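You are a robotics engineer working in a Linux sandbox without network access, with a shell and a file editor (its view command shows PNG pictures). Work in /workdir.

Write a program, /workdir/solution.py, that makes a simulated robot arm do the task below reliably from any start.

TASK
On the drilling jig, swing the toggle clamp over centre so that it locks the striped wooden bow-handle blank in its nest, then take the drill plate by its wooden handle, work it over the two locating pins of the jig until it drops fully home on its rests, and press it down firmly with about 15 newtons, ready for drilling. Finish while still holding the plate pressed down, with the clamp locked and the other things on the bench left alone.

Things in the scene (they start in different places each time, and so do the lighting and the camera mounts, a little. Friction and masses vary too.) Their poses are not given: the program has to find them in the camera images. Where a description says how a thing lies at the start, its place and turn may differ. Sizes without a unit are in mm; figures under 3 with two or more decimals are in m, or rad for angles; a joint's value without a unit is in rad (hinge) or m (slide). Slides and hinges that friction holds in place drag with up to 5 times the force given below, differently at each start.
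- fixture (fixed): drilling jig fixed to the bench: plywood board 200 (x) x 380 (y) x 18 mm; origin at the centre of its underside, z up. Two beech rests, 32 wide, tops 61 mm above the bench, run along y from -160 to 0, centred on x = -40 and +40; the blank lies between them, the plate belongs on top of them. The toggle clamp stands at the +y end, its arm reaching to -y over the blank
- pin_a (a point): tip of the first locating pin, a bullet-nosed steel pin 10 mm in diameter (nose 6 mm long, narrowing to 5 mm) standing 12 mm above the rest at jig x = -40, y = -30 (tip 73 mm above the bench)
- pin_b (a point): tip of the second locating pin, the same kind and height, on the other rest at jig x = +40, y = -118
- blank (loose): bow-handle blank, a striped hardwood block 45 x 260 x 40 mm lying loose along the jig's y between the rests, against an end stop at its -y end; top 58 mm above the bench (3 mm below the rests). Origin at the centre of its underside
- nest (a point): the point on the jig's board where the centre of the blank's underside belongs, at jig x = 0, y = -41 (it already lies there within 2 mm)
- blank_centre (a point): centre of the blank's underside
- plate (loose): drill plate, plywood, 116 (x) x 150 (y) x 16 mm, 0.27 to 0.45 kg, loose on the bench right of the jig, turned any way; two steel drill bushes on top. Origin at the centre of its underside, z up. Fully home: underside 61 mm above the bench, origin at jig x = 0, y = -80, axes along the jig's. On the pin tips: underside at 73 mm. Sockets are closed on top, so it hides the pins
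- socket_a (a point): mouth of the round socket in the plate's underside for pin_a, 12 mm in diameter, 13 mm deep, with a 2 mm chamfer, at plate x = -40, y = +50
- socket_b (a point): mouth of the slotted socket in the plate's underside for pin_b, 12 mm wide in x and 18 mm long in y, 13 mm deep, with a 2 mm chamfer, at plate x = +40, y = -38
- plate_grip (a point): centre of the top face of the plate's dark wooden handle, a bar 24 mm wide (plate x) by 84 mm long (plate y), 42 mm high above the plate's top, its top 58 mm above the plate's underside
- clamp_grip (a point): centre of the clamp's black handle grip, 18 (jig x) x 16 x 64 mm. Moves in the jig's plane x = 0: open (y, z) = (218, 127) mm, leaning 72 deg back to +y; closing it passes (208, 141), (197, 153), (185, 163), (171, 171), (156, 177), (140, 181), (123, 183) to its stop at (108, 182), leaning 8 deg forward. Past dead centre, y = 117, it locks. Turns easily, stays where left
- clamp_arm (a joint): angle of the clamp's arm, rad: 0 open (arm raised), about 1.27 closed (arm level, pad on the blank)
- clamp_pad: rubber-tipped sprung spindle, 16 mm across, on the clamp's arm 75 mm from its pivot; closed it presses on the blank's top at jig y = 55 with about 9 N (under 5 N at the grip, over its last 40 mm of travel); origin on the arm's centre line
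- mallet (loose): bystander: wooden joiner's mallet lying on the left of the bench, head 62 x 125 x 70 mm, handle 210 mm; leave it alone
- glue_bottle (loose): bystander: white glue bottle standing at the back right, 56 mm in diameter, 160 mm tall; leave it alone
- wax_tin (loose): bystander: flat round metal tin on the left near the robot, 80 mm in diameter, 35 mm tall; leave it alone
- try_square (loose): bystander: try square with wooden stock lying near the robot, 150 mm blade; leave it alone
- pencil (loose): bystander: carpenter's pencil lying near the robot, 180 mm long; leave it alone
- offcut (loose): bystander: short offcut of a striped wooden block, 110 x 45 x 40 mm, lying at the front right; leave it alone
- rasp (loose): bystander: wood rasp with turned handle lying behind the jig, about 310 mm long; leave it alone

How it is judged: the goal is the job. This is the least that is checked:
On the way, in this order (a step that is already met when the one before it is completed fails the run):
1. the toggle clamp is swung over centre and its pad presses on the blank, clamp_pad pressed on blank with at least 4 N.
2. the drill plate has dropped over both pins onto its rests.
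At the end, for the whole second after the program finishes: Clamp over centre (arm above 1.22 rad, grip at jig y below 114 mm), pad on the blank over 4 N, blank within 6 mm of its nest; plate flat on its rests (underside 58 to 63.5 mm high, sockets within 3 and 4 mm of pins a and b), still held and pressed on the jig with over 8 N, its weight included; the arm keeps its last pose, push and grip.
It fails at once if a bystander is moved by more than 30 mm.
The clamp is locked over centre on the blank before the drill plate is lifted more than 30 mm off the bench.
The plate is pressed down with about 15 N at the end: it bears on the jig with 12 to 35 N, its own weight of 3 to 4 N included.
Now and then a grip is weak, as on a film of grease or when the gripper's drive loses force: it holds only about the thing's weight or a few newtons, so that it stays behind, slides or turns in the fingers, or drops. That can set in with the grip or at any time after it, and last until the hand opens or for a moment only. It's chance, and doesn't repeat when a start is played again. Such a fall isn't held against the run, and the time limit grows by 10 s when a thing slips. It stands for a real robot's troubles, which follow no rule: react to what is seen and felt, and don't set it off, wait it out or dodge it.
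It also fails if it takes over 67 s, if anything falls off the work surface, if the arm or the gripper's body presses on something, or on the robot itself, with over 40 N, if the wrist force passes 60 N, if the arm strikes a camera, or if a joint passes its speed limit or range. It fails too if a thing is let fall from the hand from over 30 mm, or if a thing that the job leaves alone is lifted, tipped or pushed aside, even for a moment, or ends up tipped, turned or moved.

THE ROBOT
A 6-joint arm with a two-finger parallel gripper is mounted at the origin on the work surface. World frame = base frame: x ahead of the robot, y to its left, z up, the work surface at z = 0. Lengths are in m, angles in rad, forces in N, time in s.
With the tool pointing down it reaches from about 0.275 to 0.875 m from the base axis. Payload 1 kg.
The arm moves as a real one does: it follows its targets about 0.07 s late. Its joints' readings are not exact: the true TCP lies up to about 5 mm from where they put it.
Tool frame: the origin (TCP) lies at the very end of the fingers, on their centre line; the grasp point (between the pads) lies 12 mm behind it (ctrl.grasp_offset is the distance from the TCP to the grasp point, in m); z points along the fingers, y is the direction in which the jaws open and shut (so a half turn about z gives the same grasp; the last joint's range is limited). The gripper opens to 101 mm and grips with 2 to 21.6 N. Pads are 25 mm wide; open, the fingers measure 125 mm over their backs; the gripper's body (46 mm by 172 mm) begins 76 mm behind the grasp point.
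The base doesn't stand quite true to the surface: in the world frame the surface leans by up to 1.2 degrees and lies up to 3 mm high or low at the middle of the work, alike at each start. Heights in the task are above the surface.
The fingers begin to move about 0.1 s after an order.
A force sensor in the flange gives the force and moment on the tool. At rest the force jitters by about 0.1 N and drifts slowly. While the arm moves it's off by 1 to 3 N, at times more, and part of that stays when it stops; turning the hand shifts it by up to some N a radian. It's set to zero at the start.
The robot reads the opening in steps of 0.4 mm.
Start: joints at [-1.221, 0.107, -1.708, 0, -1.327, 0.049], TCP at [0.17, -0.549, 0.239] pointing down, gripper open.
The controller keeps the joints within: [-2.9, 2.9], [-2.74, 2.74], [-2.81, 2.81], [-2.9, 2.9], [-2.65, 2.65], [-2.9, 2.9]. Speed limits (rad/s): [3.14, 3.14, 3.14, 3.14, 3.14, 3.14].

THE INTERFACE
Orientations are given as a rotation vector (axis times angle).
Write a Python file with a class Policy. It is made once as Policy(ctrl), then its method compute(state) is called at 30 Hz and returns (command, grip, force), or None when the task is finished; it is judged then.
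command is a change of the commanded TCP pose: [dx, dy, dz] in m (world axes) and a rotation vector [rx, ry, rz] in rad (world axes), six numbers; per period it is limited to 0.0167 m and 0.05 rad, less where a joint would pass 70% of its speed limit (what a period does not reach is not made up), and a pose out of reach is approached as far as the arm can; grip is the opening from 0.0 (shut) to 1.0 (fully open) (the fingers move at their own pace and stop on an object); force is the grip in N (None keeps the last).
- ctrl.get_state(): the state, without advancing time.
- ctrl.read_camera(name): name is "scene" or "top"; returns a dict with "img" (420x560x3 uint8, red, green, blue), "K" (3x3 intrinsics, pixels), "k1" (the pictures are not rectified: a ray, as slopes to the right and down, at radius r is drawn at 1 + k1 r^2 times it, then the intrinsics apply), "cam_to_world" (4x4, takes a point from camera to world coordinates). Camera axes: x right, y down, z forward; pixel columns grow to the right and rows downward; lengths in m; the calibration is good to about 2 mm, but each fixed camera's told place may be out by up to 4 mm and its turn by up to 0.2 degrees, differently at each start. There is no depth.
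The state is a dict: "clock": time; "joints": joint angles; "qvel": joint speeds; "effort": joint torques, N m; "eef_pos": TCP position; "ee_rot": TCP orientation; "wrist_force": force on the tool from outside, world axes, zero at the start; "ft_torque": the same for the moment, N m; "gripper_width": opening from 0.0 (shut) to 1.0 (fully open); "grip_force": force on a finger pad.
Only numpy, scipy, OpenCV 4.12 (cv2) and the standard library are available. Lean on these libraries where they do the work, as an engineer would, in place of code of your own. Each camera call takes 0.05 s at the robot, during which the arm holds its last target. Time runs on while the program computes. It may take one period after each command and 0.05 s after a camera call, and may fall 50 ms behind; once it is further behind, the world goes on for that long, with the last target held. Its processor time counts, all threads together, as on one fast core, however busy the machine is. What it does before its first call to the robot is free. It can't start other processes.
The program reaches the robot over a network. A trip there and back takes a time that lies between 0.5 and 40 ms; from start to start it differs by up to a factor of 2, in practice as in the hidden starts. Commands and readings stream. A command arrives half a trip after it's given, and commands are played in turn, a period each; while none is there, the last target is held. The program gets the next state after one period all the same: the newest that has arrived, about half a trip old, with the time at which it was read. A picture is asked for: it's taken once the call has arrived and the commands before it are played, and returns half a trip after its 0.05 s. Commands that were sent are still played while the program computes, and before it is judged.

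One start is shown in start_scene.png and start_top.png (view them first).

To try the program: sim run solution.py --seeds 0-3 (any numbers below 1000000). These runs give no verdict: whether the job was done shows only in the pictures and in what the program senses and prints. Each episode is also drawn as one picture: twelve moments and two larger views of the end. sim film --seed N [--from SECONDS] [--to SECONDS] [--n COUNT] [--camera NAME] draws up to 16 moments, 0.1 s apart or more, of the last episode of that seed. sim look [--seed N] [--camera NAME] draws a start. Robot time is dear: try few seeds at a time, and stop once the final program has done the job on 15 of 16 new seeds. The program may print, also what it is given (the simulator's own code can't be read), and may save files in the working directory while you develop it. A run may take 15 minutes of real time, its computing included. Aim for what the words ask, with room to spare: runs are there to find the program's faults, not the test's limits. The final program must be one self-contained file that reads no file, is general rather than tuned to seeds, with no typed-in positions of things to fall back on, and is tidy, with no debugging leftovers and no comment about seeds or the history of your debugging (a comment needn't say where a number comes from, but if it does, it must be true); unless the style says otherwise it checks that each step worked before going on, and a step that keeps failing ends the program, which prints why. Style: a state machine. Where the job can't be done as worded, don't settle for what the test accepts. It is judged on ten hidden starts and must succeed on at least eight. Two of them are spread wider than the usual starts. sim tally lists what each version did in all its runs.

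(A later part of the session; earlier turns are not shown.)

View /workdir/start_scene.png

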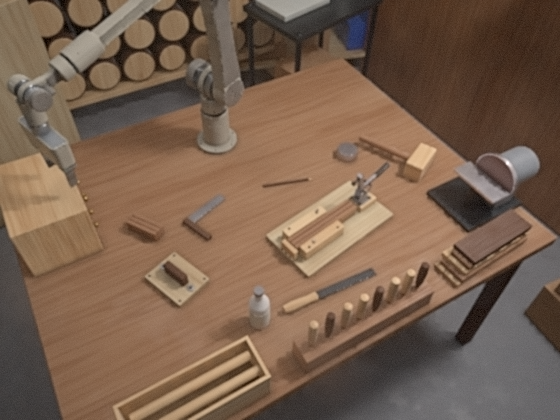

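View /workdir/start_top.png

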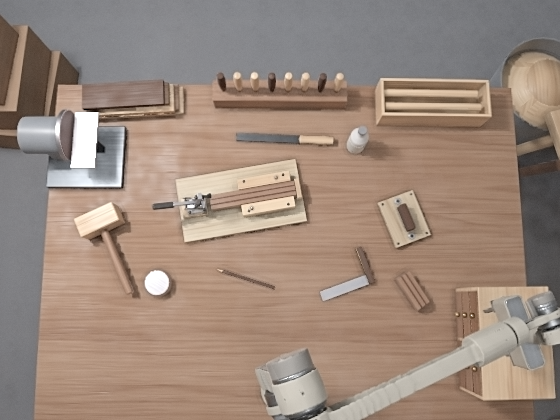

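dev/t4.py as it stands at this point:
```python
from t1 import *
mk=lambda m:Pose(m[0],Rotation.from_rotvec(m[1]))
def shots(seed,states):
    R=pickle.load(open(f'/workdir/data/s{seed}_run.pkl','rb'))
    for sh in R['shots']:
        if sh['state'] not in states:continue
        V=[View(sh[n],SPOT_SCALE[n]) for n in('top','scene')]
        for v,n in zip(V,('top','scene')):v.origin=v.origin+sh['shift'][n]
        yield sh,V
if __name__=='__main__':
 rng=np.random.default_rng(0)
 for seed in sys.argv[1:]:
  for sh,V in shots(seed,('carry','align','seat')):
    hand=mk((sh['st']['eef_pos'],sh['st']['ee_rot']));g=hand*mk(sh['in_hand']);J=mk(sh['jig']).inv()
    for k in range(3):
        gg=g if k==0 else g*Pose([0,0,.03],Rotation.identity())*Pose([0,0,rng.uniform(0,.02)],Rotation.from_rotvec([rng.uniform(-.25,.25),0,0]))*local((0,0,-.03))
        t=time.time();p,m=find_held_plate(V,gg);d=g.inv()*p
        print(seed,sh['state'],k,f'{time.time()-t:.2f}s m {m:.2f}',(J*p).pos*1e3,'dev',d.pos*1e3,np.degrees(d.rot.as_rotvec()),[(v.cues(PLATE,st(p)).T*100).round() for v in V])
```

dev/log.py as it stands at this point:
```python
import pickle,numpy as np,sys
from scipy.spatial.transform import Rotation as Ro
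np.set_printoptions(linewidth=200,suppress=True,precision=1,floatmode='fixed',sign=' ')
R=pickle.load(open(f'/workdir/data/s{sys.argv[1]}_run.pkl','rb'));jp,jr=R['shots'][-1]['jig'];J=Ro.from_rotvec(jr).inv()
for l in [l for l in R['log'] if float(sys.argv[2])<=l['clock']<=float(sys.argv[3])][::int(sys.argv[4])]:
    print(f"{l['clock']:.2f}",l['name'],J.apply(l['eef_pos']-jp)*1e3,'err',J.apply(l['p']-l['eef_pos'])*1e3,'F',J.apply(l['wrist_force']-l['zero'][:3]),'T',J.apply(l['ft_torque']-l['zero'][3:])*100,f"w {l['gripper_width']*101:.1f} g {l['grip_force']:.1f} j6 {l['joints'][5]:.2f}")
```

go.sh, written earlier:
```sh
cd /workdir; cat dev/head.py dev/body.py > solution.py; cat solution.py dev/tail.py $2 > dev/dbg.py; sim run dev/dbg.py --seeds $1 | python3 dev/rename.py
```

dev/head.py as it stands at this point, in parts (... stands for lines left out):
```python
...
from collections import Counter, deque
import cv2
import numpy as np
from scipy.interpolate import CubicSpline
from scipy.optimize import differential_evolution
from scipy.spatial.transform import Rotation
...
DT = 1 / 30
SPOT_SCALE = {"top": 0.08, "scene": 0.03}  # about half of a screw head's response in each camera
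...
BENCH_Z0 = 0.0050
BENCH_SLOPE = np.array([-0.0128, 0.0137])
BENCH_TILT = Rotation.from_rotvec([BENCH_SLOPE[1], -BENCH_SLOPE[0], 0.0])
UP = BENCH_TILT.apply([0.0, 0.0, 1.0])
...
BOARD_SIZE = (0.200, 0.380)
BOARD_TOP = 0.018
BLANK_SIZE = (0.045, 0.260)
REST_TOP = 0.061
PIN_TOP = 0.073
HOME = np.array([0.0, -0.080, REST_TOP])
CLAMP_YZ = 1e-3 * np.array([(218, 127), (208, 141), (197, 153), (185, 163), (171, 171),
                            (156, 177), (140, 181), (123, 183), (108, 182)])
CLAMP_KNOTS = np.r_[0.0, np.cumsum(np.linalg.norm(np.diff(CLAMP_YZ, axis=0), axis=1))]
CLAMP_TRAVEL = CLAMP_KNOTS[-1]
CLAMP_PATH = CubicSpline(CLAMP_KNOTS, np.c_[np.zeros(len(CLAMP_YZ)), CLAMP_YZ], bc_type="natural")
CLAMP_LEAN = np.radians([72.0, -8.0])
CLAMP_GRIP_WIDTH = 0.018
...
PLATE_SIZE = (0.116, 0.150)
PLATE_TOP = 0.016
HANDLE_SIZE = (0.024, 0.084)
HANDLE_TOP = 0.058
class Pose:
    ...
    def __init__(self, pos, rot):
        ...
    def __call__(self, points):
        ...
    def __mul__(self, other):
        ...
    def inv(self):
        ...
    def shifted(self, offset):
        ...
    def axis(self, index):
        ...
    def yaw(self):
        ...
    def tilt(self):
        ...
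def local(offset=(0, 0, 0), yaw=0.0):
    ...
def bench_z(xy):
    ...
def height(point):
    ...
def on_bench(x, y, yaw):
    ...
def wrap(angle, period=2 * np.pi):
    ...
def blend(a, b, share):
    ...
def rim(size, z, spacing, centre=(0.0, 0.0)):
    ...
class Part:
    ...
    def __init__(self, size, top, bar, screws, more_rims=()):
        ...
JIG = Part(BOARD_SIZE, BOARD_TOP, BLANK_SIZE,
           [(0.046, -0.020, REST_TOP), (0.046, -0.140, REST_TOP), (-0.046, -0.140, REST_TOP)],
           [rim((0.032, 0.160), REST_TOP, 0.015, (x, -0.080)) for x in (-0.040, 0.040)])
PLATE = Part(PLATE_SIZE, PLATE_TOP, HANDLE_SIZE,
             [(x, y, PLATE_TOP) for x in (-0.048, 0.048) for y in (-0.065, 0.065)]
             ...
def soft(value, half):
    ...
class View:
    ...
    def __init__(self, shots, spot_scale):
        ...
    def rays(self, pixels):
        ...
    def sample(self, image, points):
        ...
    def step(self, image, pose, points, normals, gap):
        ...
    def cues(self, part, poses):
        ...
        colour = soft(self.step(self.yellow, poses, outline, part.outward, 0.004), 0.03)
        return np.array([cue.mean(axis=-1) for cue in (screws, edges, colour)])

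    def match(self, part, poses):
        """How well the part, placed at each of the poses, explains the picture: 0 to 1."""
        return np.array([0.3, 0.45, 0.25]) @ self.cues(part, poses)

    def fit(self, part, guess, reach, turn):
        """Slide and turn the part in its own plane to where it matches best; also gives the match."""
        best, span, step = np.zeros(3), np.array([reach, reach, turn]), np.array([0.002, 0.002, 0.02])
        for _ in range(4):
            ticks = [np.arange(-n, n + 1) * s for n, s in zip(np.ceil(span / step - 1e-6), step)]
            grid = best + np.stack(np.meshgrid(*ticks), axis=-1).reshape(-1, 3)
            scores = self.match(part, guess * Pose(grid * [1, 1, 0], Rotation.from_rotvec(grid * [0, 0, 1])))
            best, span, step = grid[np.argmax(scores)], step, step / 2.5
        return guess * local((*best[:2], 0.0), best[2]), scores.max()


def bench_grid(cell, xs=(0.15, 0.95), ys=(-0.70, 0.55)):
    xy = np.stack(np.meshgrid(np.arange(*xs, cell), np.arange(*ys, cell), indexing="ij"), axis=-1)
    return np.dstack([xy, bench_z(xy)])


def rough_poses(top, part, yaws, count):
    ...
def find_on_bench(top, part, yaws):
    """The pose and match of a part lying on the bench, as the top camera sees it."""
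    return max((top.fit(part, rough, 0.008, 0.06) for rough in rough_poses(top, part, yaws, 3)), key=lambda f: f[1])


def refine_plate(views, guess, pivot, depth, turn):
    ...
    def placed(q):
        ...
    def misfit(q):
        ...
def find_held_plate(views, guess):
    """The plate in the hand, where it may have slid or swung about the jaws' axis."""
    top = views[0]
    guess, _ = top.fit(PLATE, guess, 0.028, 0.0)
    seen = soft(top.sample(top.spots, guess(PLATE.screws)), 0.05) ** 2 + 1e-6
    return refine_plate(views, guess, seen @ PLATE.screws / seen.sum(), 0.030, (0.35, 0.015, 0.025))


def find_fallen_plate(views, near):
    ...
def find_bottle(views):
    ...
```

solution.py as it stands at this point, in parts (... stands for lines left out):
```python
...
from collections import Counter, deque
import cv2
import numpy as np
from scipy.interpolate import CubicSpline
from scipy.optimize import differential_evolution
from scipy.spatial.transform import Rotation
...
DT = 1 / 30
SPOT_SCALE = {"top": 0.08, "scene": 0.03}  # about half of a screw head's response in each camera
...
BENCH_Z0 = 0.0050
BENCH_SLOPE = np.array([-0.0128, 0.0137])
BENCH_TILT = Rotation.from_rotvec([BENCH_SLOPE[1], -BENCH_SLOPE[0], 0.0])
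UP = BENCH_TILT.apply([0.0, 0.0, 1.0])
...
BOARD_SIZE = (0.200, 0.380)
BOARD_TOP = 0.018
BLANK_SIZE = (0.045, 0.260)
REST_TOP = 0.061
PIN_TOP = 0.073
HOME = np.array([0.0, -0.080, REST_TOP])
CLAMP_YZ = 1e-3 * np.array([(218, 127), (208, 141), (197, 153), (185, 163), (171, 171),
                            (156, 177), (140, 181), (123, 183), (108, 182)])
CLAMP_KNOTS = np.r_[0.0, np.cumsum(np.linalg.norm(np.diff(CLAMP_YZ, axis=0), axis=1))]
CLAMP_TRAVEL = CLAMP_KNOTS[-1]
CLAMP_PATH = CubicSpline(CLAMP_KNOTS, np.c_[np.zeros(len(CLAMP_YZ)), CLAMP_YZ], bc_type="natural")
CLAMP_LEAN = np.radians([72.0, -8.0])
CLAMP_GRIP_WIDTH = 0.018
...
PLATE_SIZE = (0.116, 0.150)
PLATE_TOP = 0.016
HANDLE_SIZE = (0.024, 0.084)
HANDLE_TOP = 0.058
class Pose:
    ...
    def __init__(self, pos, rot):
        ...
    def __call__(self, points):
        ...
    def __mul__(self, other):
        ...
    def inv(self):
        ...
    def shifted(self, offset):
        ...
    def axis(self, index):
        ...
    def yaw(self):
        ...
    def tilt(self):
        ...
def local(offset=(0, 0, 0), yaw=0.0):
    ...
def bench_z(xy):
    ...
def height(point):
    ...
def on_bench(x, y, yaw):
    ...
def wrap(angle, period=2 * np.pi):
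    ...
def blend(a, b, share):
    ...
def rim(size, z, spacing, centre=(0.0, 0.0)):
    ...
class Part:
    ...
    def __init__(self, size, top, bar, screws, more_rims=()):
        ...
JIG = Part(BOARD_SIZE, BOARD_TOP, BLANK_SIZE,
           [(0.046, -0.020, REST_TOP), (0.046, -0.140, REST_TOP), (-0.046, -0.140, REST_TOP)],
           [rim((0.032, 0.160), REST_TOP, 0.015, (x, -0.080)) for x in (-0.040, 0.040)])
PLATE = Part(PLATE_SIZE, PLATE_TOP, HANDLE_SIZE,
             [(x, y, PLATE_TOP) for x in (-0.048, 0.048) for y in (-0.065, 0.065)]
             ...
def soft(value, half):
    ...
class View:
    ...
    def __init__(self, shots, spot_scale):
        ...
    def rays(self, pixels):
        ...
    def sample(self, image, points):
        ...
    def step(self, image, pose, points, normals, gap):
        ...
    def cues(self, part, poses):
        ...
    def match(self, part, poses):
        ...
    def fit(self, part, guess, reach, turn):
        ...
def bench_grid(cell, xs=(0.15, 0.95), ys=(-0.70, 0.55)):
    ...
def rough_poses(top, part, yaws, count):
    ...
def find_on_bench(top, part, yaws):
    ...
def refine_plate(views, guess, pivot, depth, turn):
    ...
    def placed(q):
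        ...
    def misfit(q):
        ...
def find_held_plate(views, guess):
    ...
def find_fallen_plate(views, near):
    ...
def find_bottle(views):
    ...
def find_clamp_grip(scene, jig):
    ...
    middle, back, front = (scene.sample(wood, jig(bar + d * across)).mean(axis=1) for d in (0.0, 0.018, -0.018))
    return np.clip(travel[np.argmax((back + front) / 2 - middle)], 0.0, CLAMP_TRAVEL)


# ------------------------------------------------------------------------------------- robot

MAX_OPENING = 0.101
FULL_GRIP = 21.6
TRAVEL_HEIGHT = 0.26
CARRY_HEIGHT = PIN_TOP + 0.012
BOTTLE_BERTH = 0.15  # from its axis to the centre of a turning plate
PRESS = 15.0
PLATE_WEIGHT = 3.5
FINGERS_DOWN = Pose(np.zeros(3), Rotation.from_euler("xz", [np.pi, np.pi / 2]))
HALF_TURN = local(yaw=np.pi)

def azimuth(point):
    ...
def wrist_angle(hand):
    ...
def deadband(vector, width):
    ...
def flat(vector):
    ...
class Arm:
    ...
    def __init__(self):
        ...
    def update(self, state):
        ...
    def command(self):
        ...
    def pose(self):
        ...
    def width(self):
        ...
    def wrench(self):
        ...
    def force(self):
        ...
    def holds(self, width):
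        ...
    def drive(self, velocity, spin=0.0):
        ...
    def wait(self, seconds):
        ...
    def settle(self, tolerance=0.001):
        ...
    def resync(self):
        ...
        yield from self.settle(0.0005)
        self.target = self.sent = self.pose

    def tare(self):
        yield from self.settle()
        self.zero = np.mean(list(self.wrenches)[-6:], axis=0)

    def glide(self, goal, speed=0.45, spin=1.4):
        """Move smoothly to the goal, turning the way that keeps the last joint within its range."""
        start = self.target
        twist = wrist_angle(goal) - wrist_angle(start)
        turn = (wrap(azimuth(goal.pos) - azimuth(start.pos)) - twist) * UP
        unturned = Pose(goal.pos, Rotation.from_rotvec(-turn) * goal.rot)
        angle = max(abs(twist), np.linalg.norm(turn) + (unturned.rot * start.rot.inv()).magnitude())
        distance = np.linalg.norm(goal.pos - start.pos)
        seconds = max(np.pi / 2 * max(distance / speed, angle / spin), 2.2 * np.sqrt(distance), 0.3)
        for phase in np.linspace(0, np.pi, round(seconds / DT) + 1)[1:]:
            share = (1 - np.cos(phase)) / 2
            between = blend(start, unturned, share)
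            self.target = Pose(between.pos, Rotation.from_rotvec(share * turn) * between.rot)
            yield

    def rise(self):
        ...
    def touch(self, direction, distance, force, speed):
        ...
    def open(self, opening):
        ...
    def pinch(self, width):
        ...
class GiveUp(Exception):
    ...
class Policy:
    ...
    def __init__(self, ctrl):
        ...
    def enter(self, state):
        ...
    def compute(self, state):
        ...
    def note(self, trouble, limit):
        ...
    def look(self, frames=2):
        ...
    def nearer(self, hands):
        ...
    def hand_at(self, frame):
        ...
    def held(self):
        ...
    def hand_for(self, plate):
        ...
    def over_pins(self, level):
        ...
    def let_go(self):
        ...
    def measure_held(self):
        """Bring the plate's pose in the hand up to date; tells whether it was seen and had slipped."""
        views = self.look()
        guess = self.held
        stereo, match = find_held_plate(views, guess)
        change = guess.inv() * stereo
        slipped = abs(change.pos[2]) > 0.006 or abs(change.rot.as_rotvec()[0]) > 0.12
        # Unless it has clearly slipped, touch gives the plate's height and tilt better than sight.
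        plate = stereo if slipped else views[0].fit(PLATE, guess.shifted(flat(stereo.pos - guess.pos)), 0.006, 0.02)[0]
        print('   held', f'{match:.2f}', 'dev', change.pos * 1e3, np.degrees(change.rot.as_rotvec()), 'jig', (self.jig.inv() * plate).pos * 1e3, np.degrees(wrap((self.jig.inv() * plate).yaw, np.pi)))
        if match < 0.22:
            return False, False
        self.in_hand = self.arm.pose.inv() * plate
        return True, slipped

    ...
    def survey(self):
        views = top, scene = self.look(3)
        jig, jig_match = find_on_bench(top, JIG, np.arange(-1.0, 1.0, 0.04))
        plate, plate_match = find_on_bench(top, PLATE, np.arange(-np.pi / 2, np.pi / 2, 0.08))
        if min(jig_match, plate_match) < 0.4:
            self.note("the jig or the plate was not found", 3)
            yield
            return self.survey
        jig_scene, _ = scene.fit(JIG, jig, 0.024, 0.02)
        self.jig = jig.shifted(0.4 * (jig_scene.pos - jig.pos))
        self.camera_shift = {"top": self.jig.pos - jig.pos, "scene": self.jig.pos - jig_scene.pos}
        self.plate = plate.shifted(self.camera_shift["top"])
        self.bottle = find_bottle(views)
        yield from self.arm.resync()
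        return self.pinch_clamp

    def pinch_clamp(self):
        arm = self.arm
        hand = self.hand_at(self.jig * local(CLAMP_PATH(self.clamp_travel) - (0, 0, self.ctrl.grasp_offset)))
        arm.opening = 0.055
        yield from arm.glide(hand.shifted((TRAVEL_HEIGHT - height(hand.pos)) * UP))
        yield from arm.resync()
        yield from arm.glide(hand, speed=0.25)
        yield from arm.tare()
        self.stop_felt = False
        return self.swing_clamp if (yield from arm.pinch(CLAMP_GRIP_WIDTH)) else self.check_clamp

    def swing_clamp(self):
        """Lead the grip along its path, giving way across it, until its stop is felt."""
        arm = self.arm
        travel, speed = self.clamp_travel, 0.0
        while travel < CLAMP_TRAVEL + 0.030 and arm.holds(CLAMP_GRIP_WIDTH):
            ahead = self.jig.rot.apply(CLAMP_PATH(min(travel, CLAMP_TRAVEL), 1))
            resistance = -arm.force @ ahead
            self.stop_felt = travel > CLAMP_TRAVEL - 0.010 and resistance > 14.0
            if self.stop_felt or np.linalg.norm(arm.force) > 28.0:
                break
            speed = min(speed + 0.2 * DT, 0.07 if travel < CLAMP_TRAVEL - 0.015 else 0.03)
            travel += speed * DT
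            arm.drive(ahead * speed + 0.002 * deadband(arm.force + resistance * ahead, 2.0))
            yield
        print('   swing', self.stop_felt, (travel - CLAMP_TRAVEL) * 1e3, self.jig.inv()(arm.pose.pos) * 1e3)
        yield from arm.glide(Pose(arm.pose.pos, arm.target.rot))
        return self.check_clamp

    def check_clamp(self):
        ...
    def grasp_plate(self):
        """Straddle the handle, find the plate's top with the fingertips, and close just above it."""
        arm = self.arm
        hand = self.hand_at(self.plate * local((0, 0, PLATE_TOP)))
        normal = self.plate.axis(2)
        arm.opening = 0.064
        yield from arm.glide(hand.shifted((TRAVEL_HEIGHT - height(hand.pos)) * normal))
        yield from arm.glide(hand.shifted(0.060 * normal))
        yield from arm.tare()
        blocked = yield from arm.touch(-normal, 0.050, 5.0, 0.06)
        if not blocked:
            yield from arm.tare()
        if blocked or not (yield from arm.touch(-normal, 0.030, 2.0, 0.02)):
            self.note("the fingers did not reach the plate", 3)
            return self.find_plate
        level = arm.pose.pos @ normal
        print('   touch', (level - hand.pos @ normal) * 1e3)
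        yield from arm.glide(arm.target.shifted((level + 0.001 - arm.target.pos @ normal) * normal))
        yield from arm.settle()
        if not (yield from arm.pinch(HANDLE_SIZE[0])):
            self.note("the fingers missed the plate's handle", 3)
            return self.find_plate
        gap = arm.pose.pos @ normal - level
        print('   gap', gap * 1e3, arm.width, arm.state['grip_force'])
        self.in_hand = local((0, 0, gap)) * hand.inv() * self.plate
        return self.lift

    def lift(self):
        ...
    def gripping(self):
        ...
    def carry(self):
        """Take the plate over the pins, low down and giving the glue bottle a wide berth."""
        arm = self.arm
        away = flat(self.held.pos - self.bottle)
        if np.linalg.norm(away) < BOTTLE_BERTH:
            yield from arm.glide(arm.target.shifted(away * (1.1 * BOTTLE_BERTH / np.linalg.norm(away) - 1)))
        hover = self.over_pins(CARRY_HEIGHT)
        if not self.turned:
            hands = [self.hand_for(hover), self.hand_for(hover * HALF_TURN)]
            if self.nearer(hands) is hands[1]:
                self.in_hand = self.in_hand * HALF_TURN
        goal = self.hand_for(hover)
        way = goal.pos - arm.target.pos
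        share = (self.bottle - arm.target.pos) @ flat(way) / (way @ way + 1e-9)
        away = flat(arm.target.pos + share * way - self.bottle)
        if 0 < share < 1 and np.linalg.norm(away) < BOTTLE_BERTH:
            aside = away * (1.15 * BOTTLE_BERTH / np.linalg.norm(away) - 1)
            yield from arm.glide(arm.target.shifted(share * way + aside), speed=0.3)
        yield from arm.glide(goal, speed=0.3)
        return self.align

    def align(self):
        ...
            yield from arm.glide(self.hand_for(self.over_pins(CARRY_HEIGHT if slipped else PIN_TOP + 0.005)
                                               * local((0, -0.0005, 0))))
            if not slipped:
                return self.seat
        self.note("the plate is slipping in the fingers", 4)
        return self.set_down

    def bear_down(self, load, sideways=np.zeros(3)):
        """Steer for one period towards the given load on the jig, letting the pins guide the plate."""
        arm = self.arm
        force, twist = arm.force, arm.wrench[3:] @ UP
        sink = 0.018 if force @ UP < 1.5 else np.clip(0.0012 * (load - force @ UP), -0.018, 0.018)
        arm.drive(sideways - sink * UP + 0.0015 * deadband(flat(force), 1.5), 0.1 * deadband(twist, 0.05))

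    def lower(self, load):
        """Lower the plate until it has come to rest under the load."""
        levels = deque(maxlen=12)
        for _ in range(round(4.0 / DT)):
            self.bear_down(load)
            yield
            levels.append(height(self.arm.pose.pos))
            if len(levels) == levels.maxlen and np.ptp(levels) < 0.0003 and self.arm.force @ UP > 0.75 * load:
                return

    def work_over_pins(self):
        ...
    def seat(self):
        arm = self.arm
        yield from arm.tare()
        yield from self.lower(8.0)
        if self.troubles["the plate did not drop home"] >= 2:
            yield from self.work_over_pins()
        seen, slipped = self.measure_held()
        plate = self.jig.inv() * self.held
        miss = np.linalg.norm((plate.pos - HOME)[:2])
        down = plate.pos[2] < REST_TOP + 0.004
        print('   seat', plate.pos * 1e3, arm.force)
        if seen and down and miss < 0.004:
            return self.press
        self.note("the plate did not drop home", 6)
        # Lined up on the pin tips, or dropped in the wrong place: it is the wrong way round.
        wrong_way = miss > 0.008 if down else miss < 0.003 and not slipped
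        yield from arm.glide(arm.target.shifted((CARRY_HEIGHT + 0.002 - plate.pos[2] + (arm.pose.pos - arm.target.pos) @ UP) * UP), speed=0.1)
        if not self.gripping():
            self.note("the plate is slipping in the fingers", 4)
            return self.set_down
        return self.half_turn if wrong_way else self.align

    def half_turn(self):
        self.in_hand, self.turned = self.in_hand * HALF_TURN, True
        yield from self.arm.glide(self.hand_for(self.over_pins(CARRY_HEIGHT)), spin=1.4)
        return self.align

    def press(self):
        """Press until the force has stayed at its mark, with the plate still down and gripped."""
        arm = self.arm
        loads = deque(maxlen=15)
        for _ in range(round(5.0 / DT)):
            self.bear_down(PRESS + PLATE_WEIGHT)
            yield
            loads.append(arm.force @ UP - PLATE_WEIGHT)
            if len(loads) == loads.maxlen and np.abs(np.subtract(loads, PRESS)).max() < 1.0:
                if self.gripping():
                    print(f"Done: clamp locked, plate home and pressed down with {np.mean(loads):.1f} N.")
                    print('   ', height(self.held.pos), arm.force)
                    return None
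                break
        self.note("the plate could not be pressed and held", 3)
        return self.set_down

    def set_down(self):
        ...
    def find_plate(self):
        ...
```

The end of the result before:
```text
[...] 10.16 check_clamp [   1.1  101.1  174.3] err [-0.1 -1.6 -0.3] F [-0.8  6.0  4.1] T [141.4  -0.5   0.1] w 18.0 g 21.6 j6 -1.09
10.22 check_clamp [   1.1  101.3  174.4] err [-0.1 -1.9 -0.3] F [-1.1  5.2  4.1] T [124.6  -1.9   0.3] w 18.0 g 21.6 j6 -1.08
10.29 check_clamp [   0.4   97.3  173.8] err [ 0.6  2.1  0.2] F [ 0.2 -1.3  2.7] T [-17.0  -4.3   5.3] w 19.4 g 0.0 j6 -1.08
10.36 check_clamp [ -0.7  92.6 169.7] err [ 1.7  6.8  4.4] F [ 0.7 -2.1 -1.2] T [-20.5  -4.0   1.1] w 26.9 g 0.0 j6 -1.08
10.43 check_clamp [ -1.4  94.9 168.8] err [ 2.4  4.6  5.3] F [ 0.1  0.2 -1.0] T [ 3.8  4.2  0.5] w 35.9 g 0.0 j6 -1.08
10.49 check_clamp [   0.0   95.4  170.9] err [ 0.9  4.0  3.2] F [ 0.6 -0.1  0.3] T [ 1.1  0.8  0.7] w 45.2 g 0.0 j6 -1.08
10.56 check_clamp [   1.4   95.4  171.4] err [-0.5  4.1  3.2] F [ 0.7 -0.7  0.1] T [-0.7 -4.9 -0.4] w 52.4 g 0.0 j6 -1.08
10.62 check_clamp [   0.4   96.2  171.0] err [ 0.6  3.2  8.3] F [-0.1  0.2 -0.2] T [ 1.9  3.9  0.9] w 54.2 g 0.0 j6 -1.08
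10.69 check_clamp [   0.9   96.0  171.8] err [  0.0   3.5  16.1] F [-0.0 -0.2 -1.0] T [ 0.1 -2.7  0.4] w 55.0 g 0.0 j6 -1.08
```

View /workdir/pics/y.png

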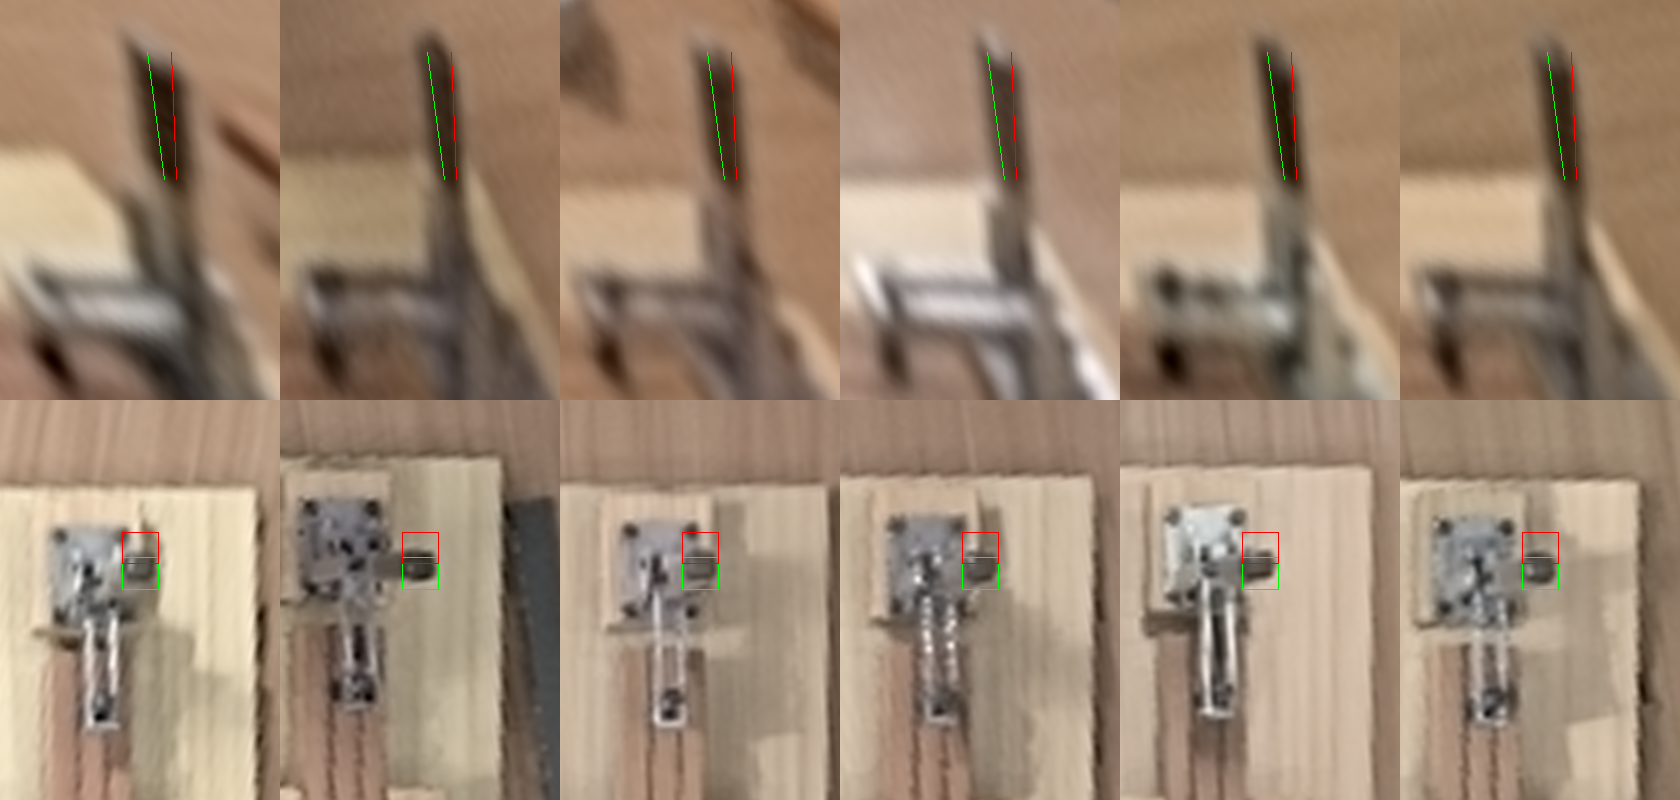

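```bash
cd /workdir; cat > dev/x_clamp.py <<'E'
def _grasp(self):
    arm=self.arm
    away=arm.target.shifted(self.jig.rot.apply([0,-.22,0]))
    at=lambda y,z:Pose(self.jig(np.array([0,y,z])),away.rot)
    arm.opening=0
    yield from arm.glide(away);yield from arm.settle();self.look(5)
    yield from arm.glide(at(.145,.26));yield from arm.glide(at(.145,.185));yield from arm.tare()
    yield from arm.touch(-self.jig.axis(1),.05,6.,.008)
    yield from arm.glide(at(.145,.185),speed=.02);yield from arm.glide(at(.145,.26))
    yield from arm.glide(away);yield from arm.settle();self.look(5)
_grasp.__name__='grasp_plate';Policy.grasp_plate=_grasp
E
cp data/s10_run.pkl data/s110_run.pkl; bash dev/go.sh 10 dev/x_clamp.py; cd dev; cat > t8.py <<'E'
from t4 import *
T=[]
for sh,V in shots(10,('grasp_plate',)):
    J=mk(sh['jig']);print(CLAMP_PATH(find_clamp_grip(V[1],J))*1e3) if 'find_clamp_grip' in dir() else 0
    y=np.arange(.09,.135,.002)
    print('scene',(V[1].sample(V[1].light,J(np.c_[0*y,y,0*y+.19]))*100).round())
    y=np.arange(.085,.13,.002)
    print('top  ',(V[0].sample(V[0].light,J(np.c_[0*y,y,0*y+.214]))*100).round())
# the open grip, whose place is known
A=0;B=0
for i in range(24):
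    top,sc=views(i);j,a=find_on_bench(top,JIG,np.arange(-1,1,.04));j2,_=sc.fit(JIG,j,.024,.02)
    s=np.arange(-.044,.045,.002);P=np.c_[0*s,.218+s*np.sin(1.257),.127+s*np.cos(1.257)]
    A=A+top.sample(top.light,j(P+[0,-.0025,.0076]))/24
print(s*1e3);print((A*100).round())
E
python3 t8.py; python3 log.py 10 15 20 3 | cut -c1-100
```

```text
seed 10: ran (24.97 s, 0.47 s of it while the program computed)
  peaks (forces smoothed over 0.04 s; joint_speed as a share of its limit): {'wrist_N': 16.22, 'joint_speed': 0.36}
  printed:
    [1.2] pinch_clamp
    [6.9] swing_clamp
       swing True 23.195280172756267 [  0.9471  99.3558 174.0238]
    [10.3] check_clamp
       clamp [  0.     113.0166 182.5109]
    [11.5] grasp_plate
seed 10 drawn, picture: /workdir/pics/film_37_10.png
1 run
scene [502. 502. 502. 500. 496. 485. 474. 457. 445. 434. 430. 424. 426. 432. 448. 463. 480. 491. 498. 501. 501. 501. 500.]
top   [475. 477. 479. 482. 486. 485. 475. 453. 435. 442. 448. 450. 449. 447. 457. 473. 482. 486. 487. 486. 488. 488. 487.]
scene [502. 503. 502. 499. 493. 480. 468. 451. 440. 431. 428. 425. 430. 439. 455. 470. 485. 494. 499. 501. 501. 500. 499.]
top   [475. 478. 480. 483. 486. 486. 475. 451. 434. 444. 448. 448. 447. 447. 463. 480. 484. 486. 486. 486. 487. 488. 488.]
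[-44. -42. -40. -38. -36. -34. -32. -30. -28. -26. -24. -22. -20. -18. -16. -14. -12. -10.  -8.  -6.  -4.  -2.   0.   2.   4.   6.   8.  10.  12.  14.  16.  18.  20.  22.  24.  26.  28.  30.  32.  34.  36.  38.  40.
  42.  44.]
[527. 528. 528. 529. 530. 531. 530. 522. 498. 471. 459. 458. 460. 460. 460. 460. 461. 461. 461. 461. 461. 460. 460. 460. 460. 460. 460. 460. 460. 460. 460. 460. 459. 459. 457. 454. 450. 455. 472. 490. 501. 502. 502.
 501. 500.]
15.02 grasp_plate [ -0.3 146.0 258.5] err [ 0.3 -1.0 -7.3] F [-0.3  0.0 -0.1] T [ 5.9  0.5 -1.3] w 0
15.12 grasp_plate [   2.1  145.8  257.0] err [ -2.1  -0.8 -21.6] F [ 1.3 -0.7  1.0] T [ 0.0 -3.0 -0.
15.22 grasp_plate [   1.9  145.8  243.3] err [ -1.9  -0.8 -27.3] F [-1.3  0.4  1.4] T [-0.5 -0.4 -0.
15.32 grasp_plate [   0.6  144.3  220.9] err [ -0.6   0.7 -22.5] F [-1.2 -0.6 -0.9] T [-1.5  0.1 -0.
15.42 grasp_plate [   0.0  143.8  201.2] err [ -0.0   1.2 -13.9] F [ 0.2  0.7  0.7] T [ 0.6 -0.7 -1.
15.52 grasp_plate [ -0.3 143.2 187.3] err [ 0.3  1.8 -2.3] F [-0.1 -0.6 -1.1] T [-0.5 -1.2 -0.6] w 0
15.62 grasp_plate [ -0.5 143.5 182.8] err [ 0.5  1.5  2.2] F [-0.5 -0.7 -0.6] T [-0.5  1.7 -0.9] w 0
15.72 grasp_plate [   1.1  144.7  185.6] err [-1.1  0.3 -0.6] F [-0.1 -0.3  0.4] T [ 1.9 -1.7 -0.6] 
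15.82 grasp_plate [   0.6  144.7  185.1] err [-0.6  0.3 -0.1] F [-0.4 -0.7 -0.2] T [ 0.6  2.0 -1.4] 
15.92 grasp_plate [   0.6  144.9  185.2] err [-0.6 -0.4 -0.2] F [-0.3 -0.3  0.2] T [ 0.2 -0.3 -0.5] 
16.02 grasp_plate [   0.7  145.0  185.7] err [-0.7 -1.3 -0.7] F [-0.1 -0.1  0.3] T [-0.0  0.0 -0.6] 
16.12 grasp_plate [   0.6  144.7  185.6] err [-0.6 -1.9 -0.6] F [-0.2  0.3 -0.2] T [ 0.4  0.1 -0.2] 
16.22 grasp_plate [   0.8  143.9  186.0] err [-0.8 -1.9 -1.0] F [ 0.5  0.0  0.1] T [-0.6 -0.3 -0.4] 
16.32 grasp_plate [   0.6  142.8  185.7] err [-0.6 -1.6 -0.7] F [-0.4  0.3 -0.0] T [-0.4  0.8  0.6] 
16.42 grasp_plate [   0.5  141.7  185.4] err [-0.5 -1.3 -0.4] F [-0.0  0.4 -0.1] T [-0.8  0.5  1.2] 
16.52 grasp_plate [   0.6  140.8  185.4] err [-0.6 -1.2 -0.4] F [ 0.1  0.4  0.4] T [-1.2  0.7  2.3] 
16.62 grasp_plate [   0.6  139.9  185.4] err [-0.6 -1.1 -0.4] F [-0.2  0.3  0.2] T [-1.0 -0.0  1.4] 
16.72 grasp_plate [   0.5  139.1  185.3] err [-0.5 -1.0 -0.3] F [-0.5  0.5  0.4] T [-2.3 -0.7  1.3] 
16.82 grasp_plate [   0.5  138.3  185.3] err [-0.5 -1.0 -0.3] F [-0.1  0.6  0.1] T [-1.7 -1.1  0.9] 
16.92 grasp_plate [   0.5  137.5  185.3] err [-0.5 -1.0 -0.3] F [ 0.0  0.4  0.0] T [-2.4 -1.0  1.1] 
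17.02 grasp_plate [   0.5  136.7  185.3] err [-0.5 -1.0 -0.3] F [-0.2  0.6  0.5] T [-1.4 -0.4  1.0] 
17.12 grasp_plate [   0.5  135.9  185.3] err [-0.5 -1.0 -0.3] F [-0.2  0.3 -0.0] T [-1.5 -0.6 -0.2] 
17.22 grasp_plate [   0.5  135.1  185.3] err [-0.5 -1.0 -0.3] F [-0.3  0.5  0.1] T [-1.3 -0.5  0.6] 
17.32 grasp_plate [   0.5  134.3  185.3] err [-0.5 -1.0 -0.3] F [-0.3  0.6  0.3] T [-0.5  0.5  1.2] 
17.42 grasp_plate [   0.5  133.5  185.3] err [-0.5 -1.0 -0.3] F [-0.1  0.2  0.4] T [-0.1  0.3 -0.3] 
17.52 grasp_plate [   0.5  132.7  185.3] err [-0.5 -1.0 -0.3] F [-0.1  0.6 -0.3] T [-1.0  0.7  0.5] 
17.62 grasp_plate [   0.5  131.9  185.3] err [-0.5 -1.0 -0.3] F [-0.2  0.1 -0.5] T [-0.8  0.6  0.8] 
17.72 grasp_plate [   0.5  131.1  185.3] err [-0.5 -1.0 -0.3] F [-0.4  0.4 -0.3] T [-1.1  0.4  0.5] 
17.82 grasp_plate [   0.5  130.3  185.3] err [-0.5 -1.0 -0.3] F [ 0.0  0.4 -0.2] T [-1.3  0.4  1.7] 
17.92 grasp_plate [   0.5  129.5  185.3] err [-0.5 -1.0 -0.3] F [ 0.1  0.0 -0.4] T [-0.1  0.7  0.9] 
18.02 grasp_plate [   0.5  128.7  185.3] err [-0.5 -1.0 -0.3] F [-0.4  0.3  0.2] T [-0.6 -0.0  0.2] 
18.12 grasp_plate [   0.5  127.9  185.3] err [-0.5 -1.0 -0.3] F [-0.4  0.3 -0.3] T [-1.0  0.4  0.4] 
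18.22 grasp_plate [   0.5  127.1  185.3] err [-0.5 -1.0 -0.3] F [ 0.3  0.3 -0.1] T [ 1.1  0.1  1.1] 
18.32 grasp_plate [   0.5  126.9  185.3] err [-0.5 -1.7 -0.3] F [-0.6  0.8 -0.2] T [ 13.9   1.3   1.
18.42 grasp_plate [   0.5  126.7  185.3] err [-0.5 -2.2 -0.3] F [-0.2  2.0 -0.1] T [27.5 -0.3  0.7] 
18.52 grasp_plate [   0.5  126.5  185.3] err [-0.5 -2.8 -0.3] F [-0.3  2.7 -0.6] T [44.2 -1.0  1.2] 
18.62 grasp_plate [   0.5  126.2  185.3] err [-0.5 -3.3 -0.3] F [-0.4  3.4 -1.0] T [64.2 -0.2  0.5] 
18.72 grasp_plate [   0.5  125.8  185.3] err [-0.5 -3.8 -0.3] F [-0.1  4.5 -0.9] T [85.4 -2.4 -0.1] 
18.82 grasp_plate [   0.5  125.4  185.3] err [-0.5 -4.1 -0.3] F [-0.2  5.9 -1.1] T [108.0  -2.8   0.
18.92 grasp_plate [   0.5  125.1  185.3] err [-0.5 -4.0 -0.3] F [-0.3  6.4 -1.3] T [123.7  -3.8  -0.
19.02 grasp_plate [   0.5  124.9  185.3] err [-0.5 -3.5 -0.3] F [-0.2  6.5 -1.6] T [129.2  -4.8   0.
19.12 grasp_plate [   0.5  124.9  185.3] err [-0.5 -2.8 -0.3] F [ 0.0  6.7 -1.4] T [129.7  -4.5  -0.
19.22 grasp_plate [   0.5  124.9  185.3] err [-0.5 -1.8 -0.3] F [-0.3  6.7 -1.7] T [125.0  -6.9   0.
19.32 grasp_plate [   0.5  125.1  185.3] err [-0.5 -0.7 -0.3] F [-0.0  5.9 -1.0] T [111.2 -10.3   1.
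19.42 grasp_plate [   0.5  125.3  185.3] err [-0.5  0.6 -0.3] F [ 0.1  4.9 -0.6] T [95.2 -9.3  1.4] 
19.52 grasp_plate [   0.5  125.5  185.3] err [-0.5  2.1 -0.3] F [ 0.2  4.2 -0.7] T [78.5 -9.7  0.8] 
19.62 grasp_plate [   0.5  125.8  185.2] err [-0.5  3.6 -0.2] F [ 0.3  2.8 -0.4] T [55.0 -8.2  0.5] 
19.72 grasp_plate [   0.5  126.3  185.2] err [-0.5  5.0 -0.2] F [ 0.4  1.3 -0.2] T [21.8 -6.5  0.4] 
19.82 grasp_plate [   0.4  127.2  185.1] err [-0.4  6.1 -0.1] F [-0.7 -0.3  0.9] T [-3.0 -0.8 -0.6] 
19.92 grasp_plate [   0.3  130.4  184.8] err [-0.3  4.9  0.2] F [-0.4 -0.4 -0.1] T [ 1.0  0.2 -0.1]
```

```bash
cd /workdir; cp data/s110_run.pkl data/s10_run.pkl; python3 - <<'E'
def rep(s,a,b):
    assert s.count(a)==1,(a,s.count(a)); return s.replace(a,b)
s=open('dev/head.py').read()
i=s.index('    def fit(self, part, guess');j=s.index('def bench_grid')
s=s[:i]+'''
def fit(views, part, guess, reach, turn=0.0):
    """Slide and turn the part in its own plane to where it matches best; also gives the match."""
    best, span, step = np.zeros(3), np.array([reach, reach, turn]), np.array([0.002, 0.002, 0.02])
    for _ in range(4):
        ticks = [np.arange(-n, n + 1) * s for n, s in zip(np.ceil(span / step - 1e-6), step)]
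        grid = best + np.stack(np.meshgrid(*ticks), axis=-1).reshape(-1, 3)
        poses = guess * Pose(grid * [1, 1, 0], Rotation.from_rotvec(grid * [0, 0, 1]))
        scores = np.mean([view.match(part, poses) for view in views], axis=0)
        best, span, step = grid[np.argmax(scores)], np.minimum(span, step), step / 2.5
    return guess * local((*best[:2], 0.0), best[2]), scores.max()


'''+s[j:]
s=rep(s,"max((top.fit(part, rough, 0.008, 0.06) for rough in rough_poses(top, part, yaws, 3)), key=lambda f: f[1])","max((fit([top], part, rough, 0.008, 0.06) for rough in rough_poses(top, part, yaws, 3)),\n               key=lambda found: found[1])")
s=rep(s,"top.fit(PLATE, guess, 0.028, 0.0)","fit([top], PLATE, guess, 0.028)")
open('dev/head.py','w').write(s)
s=open('dev/body.py').read()
s=rep(s,"scene.fit(JIG, jig, 0.024, 0.02)","fit([scene], JIG, jig, 0.024, 0.02)")
s=rep(s,"views[0].fit(PLATE, guess.shifted(flat(stereo.pos - guess.pos)), 0.006, 0.02)[0]","fit(views, PLATE, guess.shifted(flat(stereo.pos - guess.pos)), 0.006)[0]")
s=rep(s,"# Unless it has clearly slipped, touch gives the plate's height and tilt better than sight.","# Unless it has clearly slipped, the jaws give the plate's height and turn better than sight.")
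i=s.index("        seconds = max(np.pi / 2");j=s.index("            between = blend")
s=s[:i]+'''        # Ramps that last one period of the arm's ringing do not set it ringing.
        cruise = np.ones(int(max(distance / speed, angle / spin) / DT) + 1)
        pace = np.convolve(np.convolve(cruise, np.ones(round(RINGING / DT))), np.ones(5))
        for share in np.cumsum(pace) / pace.sum():
'''+s[j:]
s=rep(s,"def glide(self, goal, speed=0.45, spin=1.4)","def glide(self, goal, speed=0.38, spin=1.2)")
s=rep(s,"FULL_GRIP = 21.6\n","FULL_GRIP = 21.6\nRINGING = 0.37  # s\n")
s=s.replace(", speed=0.3)",", speed=0.25)").replace("self.over_pins(CARRY_HEIGHT)), spin=1.4)","self.over_pins(CARRY_HEIGHT)))")
s=rep(s,"arm.glide(hand, speed=0.25)","arm.glide(hand, speed=0.2)")
s=rep(s,"arm.glide(hand.shifted(0.060 * normal))","arm.glide(hand.shifted(0.060 * normal), speed=0.25)")
s=rep(s,"CLAMP_TRAVEL + 0.030 and","CLAMP_TRAVEL + 0.050 and")
s=rep(s,'''        levels = deque(maxlen=12)
        for _ in range(round(4.0 / DT)):
            self.bear_down(load)
            yield
            levels.append(height(self.arm.pose.pos))
            if len(levels) == levels.maxlen and np.ptp(levels) < 0.0003 and self.arm.force @ UP > 0.75 * load:
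''','''        arm = self.arm
        line, touched = arm.target.pos, False
        levels = deque(maxlen=12)
        for _ in range(round(4.0 / DT)):
            # The joints' friction leads the hand astray as it sinks; undo that until something is felt.
            touched = touched or np.linalg.norm(arm.force) > 1.5
            self.bear_down(load, 0.0 if touched else 2.5 * flat(line - arm.pose.pos))
            yield
            levels.append(height(arm.pose.pos))
            if len(levels) == levels.maxlen and np.ptp(levels) < 0.0003 and arm.force @ UP > 0.75 * load:
''')
s=rep(s,"sideways=np.zeros(3)","sideways=0.0")
s=rep(s,'''        if self.troubles["the plate did not drop home"] >= 2:
''','''        searching = self.troubles["the plate did not drop home"] >= 2
        if searching:
''')
s=rep(s,"wrong_way = miss > 0.008 if down else miss < 0.003 and not slipped","wrong_way = miss > 0.008 if down else not slipped and (miss < 0.005 or searching)")
s=rep(s,"if seen and down and miss < 0.004:","if seen and down and miss < 0.005:")
s=rep(s,"np.abs(np.subtract(loads, PRESS)).max() < 1.0:","abs(np.mean(loads) - PRESS) < 0.4 and np.ptp(loads) < 1.5:")
s=rep(s,'''        yield from arm.glide(arm.target.shifted((CARRY_HEIGHT + 0.002 - plate.pos[2] + (arm.pose.pos - arm.target.pos) @ UP) * UP), speed=0.1)
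''','''        yield from arm.glide(Pose(arm.pose.pos + (CARRY_HEIGHT - plate.pos[2]) * UP, arm.target.rot), speed=0.06)
''')
open('dev/body.py','w').write(s)
E
bash dev/go.sh 18,2,5,7,15,16
```

```text
seed 18: ran (36.66 s, 0.76 s of it while the program computed)
  peaks (forces smoothed over 0.04 s; joint_speed as a share of its limit): {'wrist_N': 15.72, 'joint_speed': 0.38}
  printed:
    [1.2] pinch_clamp
    [7.1] swing_clamp
       swing True 26.19528017275627 [  0.51    97.5455 175.1141]
    [10.8] check_clamp
       clamp [  0.     110.0228 182.2135]
    [12.0] grasp_plate
       touch -0.37416053205729594
       gap 0.14011374346281635 0.02393361127655351 21.63849971446325
    [19.1] lift
       weight [ 0.1598  0.1999 -3.2177] 21.62151303945297
       held 0.37 dev [-6.0748 -0.9449  1.5226] [ 0.4816 -0.733  -0.402 ] jig [  82.1541 -339.6996   84.4148] -63.887991382034734
    [20.3] carry
    [22.9] align
       held 0.33 dev [5.783  1.9831 0.1702] [ 1.3263  0.8078 -0.0461] jig [  6.7315 -78.273   86.2257] 0.010330504646429955
    [23.9] seat
       held 0.32 dev [0.064 0.48  0.   ] [0. 0. 0.] jig [  2.3518 -79.9729  72.6834] 0.038645986689442115
       seat [  2.3518 -79.9729  72.6834] [-1.3014 -0.1134  9.0659]
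    25.0 s: the plate did not drop home
    [26.2] half_turn
    [29.3] align
       held 0.34 dev [-0.3436 13.1032  0.6071] [0.1617 0.5726 0.1173] jig [  0.4088 -67.1687  85.4337] -0.029108731444661255
    [30.4] seat
       held 0.35 dev [ 0.8067 -0.2624  0.6561] [ 0.3171 -0.1799 -0.3858] jig [  0.4289 -80.4925  60.7448] -0.09213181650670366
       seat [  0.4289 -80.4925  60.7448] [-4.2887  0.3144  9.5674]
    [32.2] press
    Done: clamp locked, plate home and pressed down with 14.6 N.
        0.06071253439210714 [-1.5252 -0.22   18.1874]
seed 2: ran (29.22 s, 0.43 s of it while the program computed)
  peaks (forces smoothed over 0.04 s; joint_speed as a share of its limit): {'wrist_N': 16.12, 'joint_speed': 0.35}
  printed:
    [1.0] pinch_clamp
    [6.8] swing_clamp
       swing True 26.19528017275627 [ -0.2672  97.2854 176.0102]
    [10.4] check_clamp
       clamp [  0.     112.0187 182.4156]
    [11.7] grasp_plate
       touch -0.3399830500839737
       gap 1.1731786263645996 0.02393361127655351 21.55685395002365
    [18.7] lift
       weight [-0.146   0.4499 -4.7197] 21.559082865715027
       held 0.38 dev [ 4.93   -1.0839 -1.636 ] [-0.7205  0.764   0.3703] jig [  21.7089 -371.6774   85.2094] 26.612508790483933
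    [20.0] carry
    [22.0] align
       held 0.38 dev [-5.35    2.5165 -2.6222] [-0.0232  0.7676  0.1493] jig [ -3.7084 -77.4323  85.9142] 0.007176893130965538
    [23.1] seat
       held 0.41 dev [-0.143   0.0635 -1.3446] [0.4041 0.1209 0.2307] jig [  1.5678 -80.3137  60.8677] -0.011120166409229519
       seat [  1.5678 -80.3137  60.8677] [-3.3357 -0.7461 10.9279]
    [24.8] press
    Done: clamp locked, plate home and pressed down with 14.6 N.
        0.0597480577289848 [-1.4404 -0.5491 18.2309]
seed 5: ran (52.94 s, 1.13 s of it while the program computed)
  peaks (forces smoothed over 0.04 s; joint_speed as a share of its limit): {'wrist_N': 16.32, 'joint_speed': 0.38}
  printed:
    [1.3] pinch_clamp
    [7.2] swing_clamp
       swing True 23.195280172756267 [  3.4588 100.5379 174.1295]
    [10.8] check_clamp
       clamp [  0.     112.0187 182.4156]
    [12.0] grasp_plate
       touch -0.5512440856035237
       gap 1.3538032921652718 0.02393361127655351 21.600147485733032
    [19.3] lift
       weight [ 0.2414  0.3824 -4.0475] 21.598790287971497
       held 0.43 dev [-5.3884 -2.2475  4.1494] [-7.0967  0.8049 -0.7857] jig [  45.0657 -428.4949   89.2454] -73.05397229383141
    20.6 s: the plate is slipping in the fingers
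    [20.6] set_down
    [24.0] find_plate
       fallen 0.6633019968867302 (array([  50.7457, -430.4518,   -2.3218]), np.float64(0.32104487347323934))
    [28.2] grasp_plate
       touch -0.5409604902435299
       gap 0.3292311597683853 0.02393361127655351 21.601088047027588
    [35.7] lift
       weight [-0.309  -0.0138 -4.1218] 21.59197837114334
       held 0.42 dev [-4.9115 -1.7328  3.4006] [-6.2109  0.7763 -0.5442] jig [  48.778  -425.2155   84.3933] -72.23795175141679
    [36.9] carry
    [39.2] align
       held 0.38 dev [ 0.0403  3.6164 -1.2518] [ 0.7211  0.8082 -0.0059] jig [  1.702  -76.8243  86.2408] 0.014479822490397436
    [40.3] seat
       held 0.39 dev [-0.1756  1.0125 -0.7919] [ 2.46    0.8195 -0.6063] jig [  2.7528 -80.545   72.632 ] 0.07438504113845826
       seat [  2.7528 -80.545   72.632 ] [-1.406   0.1094  9.6914]
    41.4 s: the plate did not drop home
    [42.5] half_turn
    [45.5] align
       held 0.39 dev [-3.4563  7.3196  2.75  ] [ 2.7963  0.711  -1.4059] jig [ -4.7138 -73.4808  85.483 ] -0.023538525856874618
    [46.7] seat
       held 0.40 dev [1.8052 0.5309 2.0426] [ 3.0243  0.5676 -1.4193] jig [  1.2131 -80.3453  60.7197] 0.08352772537116511
       seat [  1.2131 -80.3453  60.7197] [-3.1333  1.0709 10.0688]
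    [48.4] press
    Done: clamp locked, plate home and pressed down with 14.6 N.
        0.060655215297657675 [-1.3354  0.4026 18.2358]
seed 7: ran (36.2 s, 0.55 s of it while the program computed)
  peaks (forces smoothed over 0.04 s; joint_speed as a share of its limit): {'wrist_N': 16.24, 'joint_speed': 0.38}
  printed:
    [1.0] pinch_clamp
    [7.2] swing_clamp
       swing True 24.195280172756267 [  3.6222  99.5029 174.5758]
    [10.8] check_clamp
       clamp [  0.     110.0228 182.2135]
    [12.0] grasp_plate
       touch -0.4382665464871365
       gap 1.4547988313672322 0.02393361127655351 21.540146470069885
    [19.2] lift
       weight [-0.4163  0.1664 -3.2646] 21.54577374458313
       held 0.37 dev [ 0.2607 -1.3691  2.1269] [-0.2771  0.8246  0.0761] jig [  11.9849 -452.7583   85.209 ] 12.312827821330544
    [20.5] carry
    [22.9] align
       held 0.34 dev [-2.5797 -1.2237  0.6909] [-0.1857  0.3188 -0.3109] jig [ -2.5875 -80.5167  86.0142] 0.01038710477654506
    [24.0] seat
       held 0.35 dev [-0.2944  0.7921  0.3697] [-0.2948  0.5177  0.1841] jig [  2.2171 -79.0624  72.7322] -0.029044594051481347
       seat [  2.2171 -79.0624  72.7322] [ 0.0447 -0.0431  7.8304]
    25.0 s: the plate did not drop home
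    [26.1] half_turn
    [29.2] align
       held 0.34 dev [-6.2038  6.2406  0.7396] [ 0.597   0.5734 -0.3037] jig [ -5.087  -73.3541  86.2258] 0.00278642448135531
    [30.3] seat
       held 0.34 dev [0.4036 0.1633 1.4528] [ 1.2002  0.8411 -0.3979] jig [  1.6528 -80.5332  60.9605] 0.06091673354881154
       seat [  1.6528 -80.5332  60.9605] [-3.8703  0.1257 10.4164]
    [32.0] press
    Done: clamp locked, plate home and pressed down with 14.6 N.
        0.06075673531957739 [-1.781  -0.5851 18.2184]
seed 15: ran (31.07 s, 0.84 s of it while the program computed)
  peaks (forces smoothed over 0.04 s; joint_speed as a share of its limit): {'wrist_N': 16.7, 'joint_speed': 0.33}
  printed:
    [1.3] pinch_clamp
    [7.7] swing_clamp
       swing True 27.19528017275627 [  4.3711  97.0509 176.1224]
    [11.3] check_clamp
       clamp [  0.     111.0207 182.3161]
    [12.6] grasp_plate
       touch -0.2953318344023209
       gap 1.35789381382332 0.02393361127655351 21.599721014499664
    [19.8] lift
       weight [-0.0528  0.3334 -3.811 ] 21.594316363334656
       held 0.43 dev [-2.1853 -1.6305  0.6298] [-0.0879  0.6851  0.2156] jig [ 152.9038 -370.1044   85.2555] -7.903179067353364
    [21.1] carry
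    [23.3] align
       held 0.34 dev [-2.1265 -1.0177 -0.8839] [0.4516 0.8382 0.6775] jig [ -0.6165 -81.1349  86.6715] 0.00374237918885873
    [24.4] seat
       held 0.36 dev [-0.8208  0.916   0.1475] [0.0532 0.7844 0.863 ] jig [  0.5751 -79.362   60.6422] -0.04423549428292977
       seat [  0.5751 -79.362   60.6422] [-3.2364 -0.3413  8.6283]
    [26.0] press
    Done: clamp locked, plate home and pressed down with 14.6 N.
        0.060500181611458106 [-1.5604 -0.9177 18.2718]
seed 16: ran (28.7 s, 0.65 s of it while the program computed)
  peaks (forces smoothed over 0.04 s; joint_speed as a share of its limit): {'wrist_N': 17.28, 'joint_speed': 0.28}
  printed:
    [1.3] pinch_clamp
    [6.9] swing_clamp
       swing True 22.195280172756267 [  1.5649 101.0548 172.0829]
    [10.4] check_clamp
       clamp [  0.     112.0187 182.4156]
    [11.7] grasp_plate
       touch -0.564323759508132
       gap 0.11628556480723987 0.02393361127655351 21.575953889778248
    [18.7] lift
       weight [-0.2906 -0.0435 -3.3971] 21.528961658477783
       held 0.47 dev [ 0.9985 -0.2376 -0.4009] [-0.8493  0.1999 -0.1978] jig [ -95.5777 -360.9029   84.3284] -8.12438048599155
    [19.9] carry
    [22.0] align
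       held 0.37 dev [-1.3383  0.0032  0.0145] [ 0.2584  0.6679 -0.5324] jig [ -1.2602 -79.6664  84.8971] 0.0030199777949142517
    [23.1] seat
       held 0.39 dev [1.3457 0.3747 1.1761] [ 1.43    0.1794 -1.3591] jig [  1.0458 -80.1564  60.8447] 0.013556414957467556
       seat [  1.0458 -80.1564  60.8447] [-2.5235  0.4472  9.7323]
    [24.7] press
    Done: clamp locked, plate home and pressed down with 14.6 N.
        0.06074488355038669 [-1.6886  0.3771 18.4404]
seed 2 drawn, picture: /workdir/pics/film_43_2.png
seed 5 drawn, picture: /workdir/pics/film_43_5.png
seed 7 drawn, picture: /workdir/pics/film_43_7.png
seed 15 drawn, picture: /workdir/pics/film_43_15.png
seed 16 drawn, picture: /workdir/pics/film_43_16.png
seed 18 drawn, picture: /workdir/pics/film_43_18.png
6 run
```

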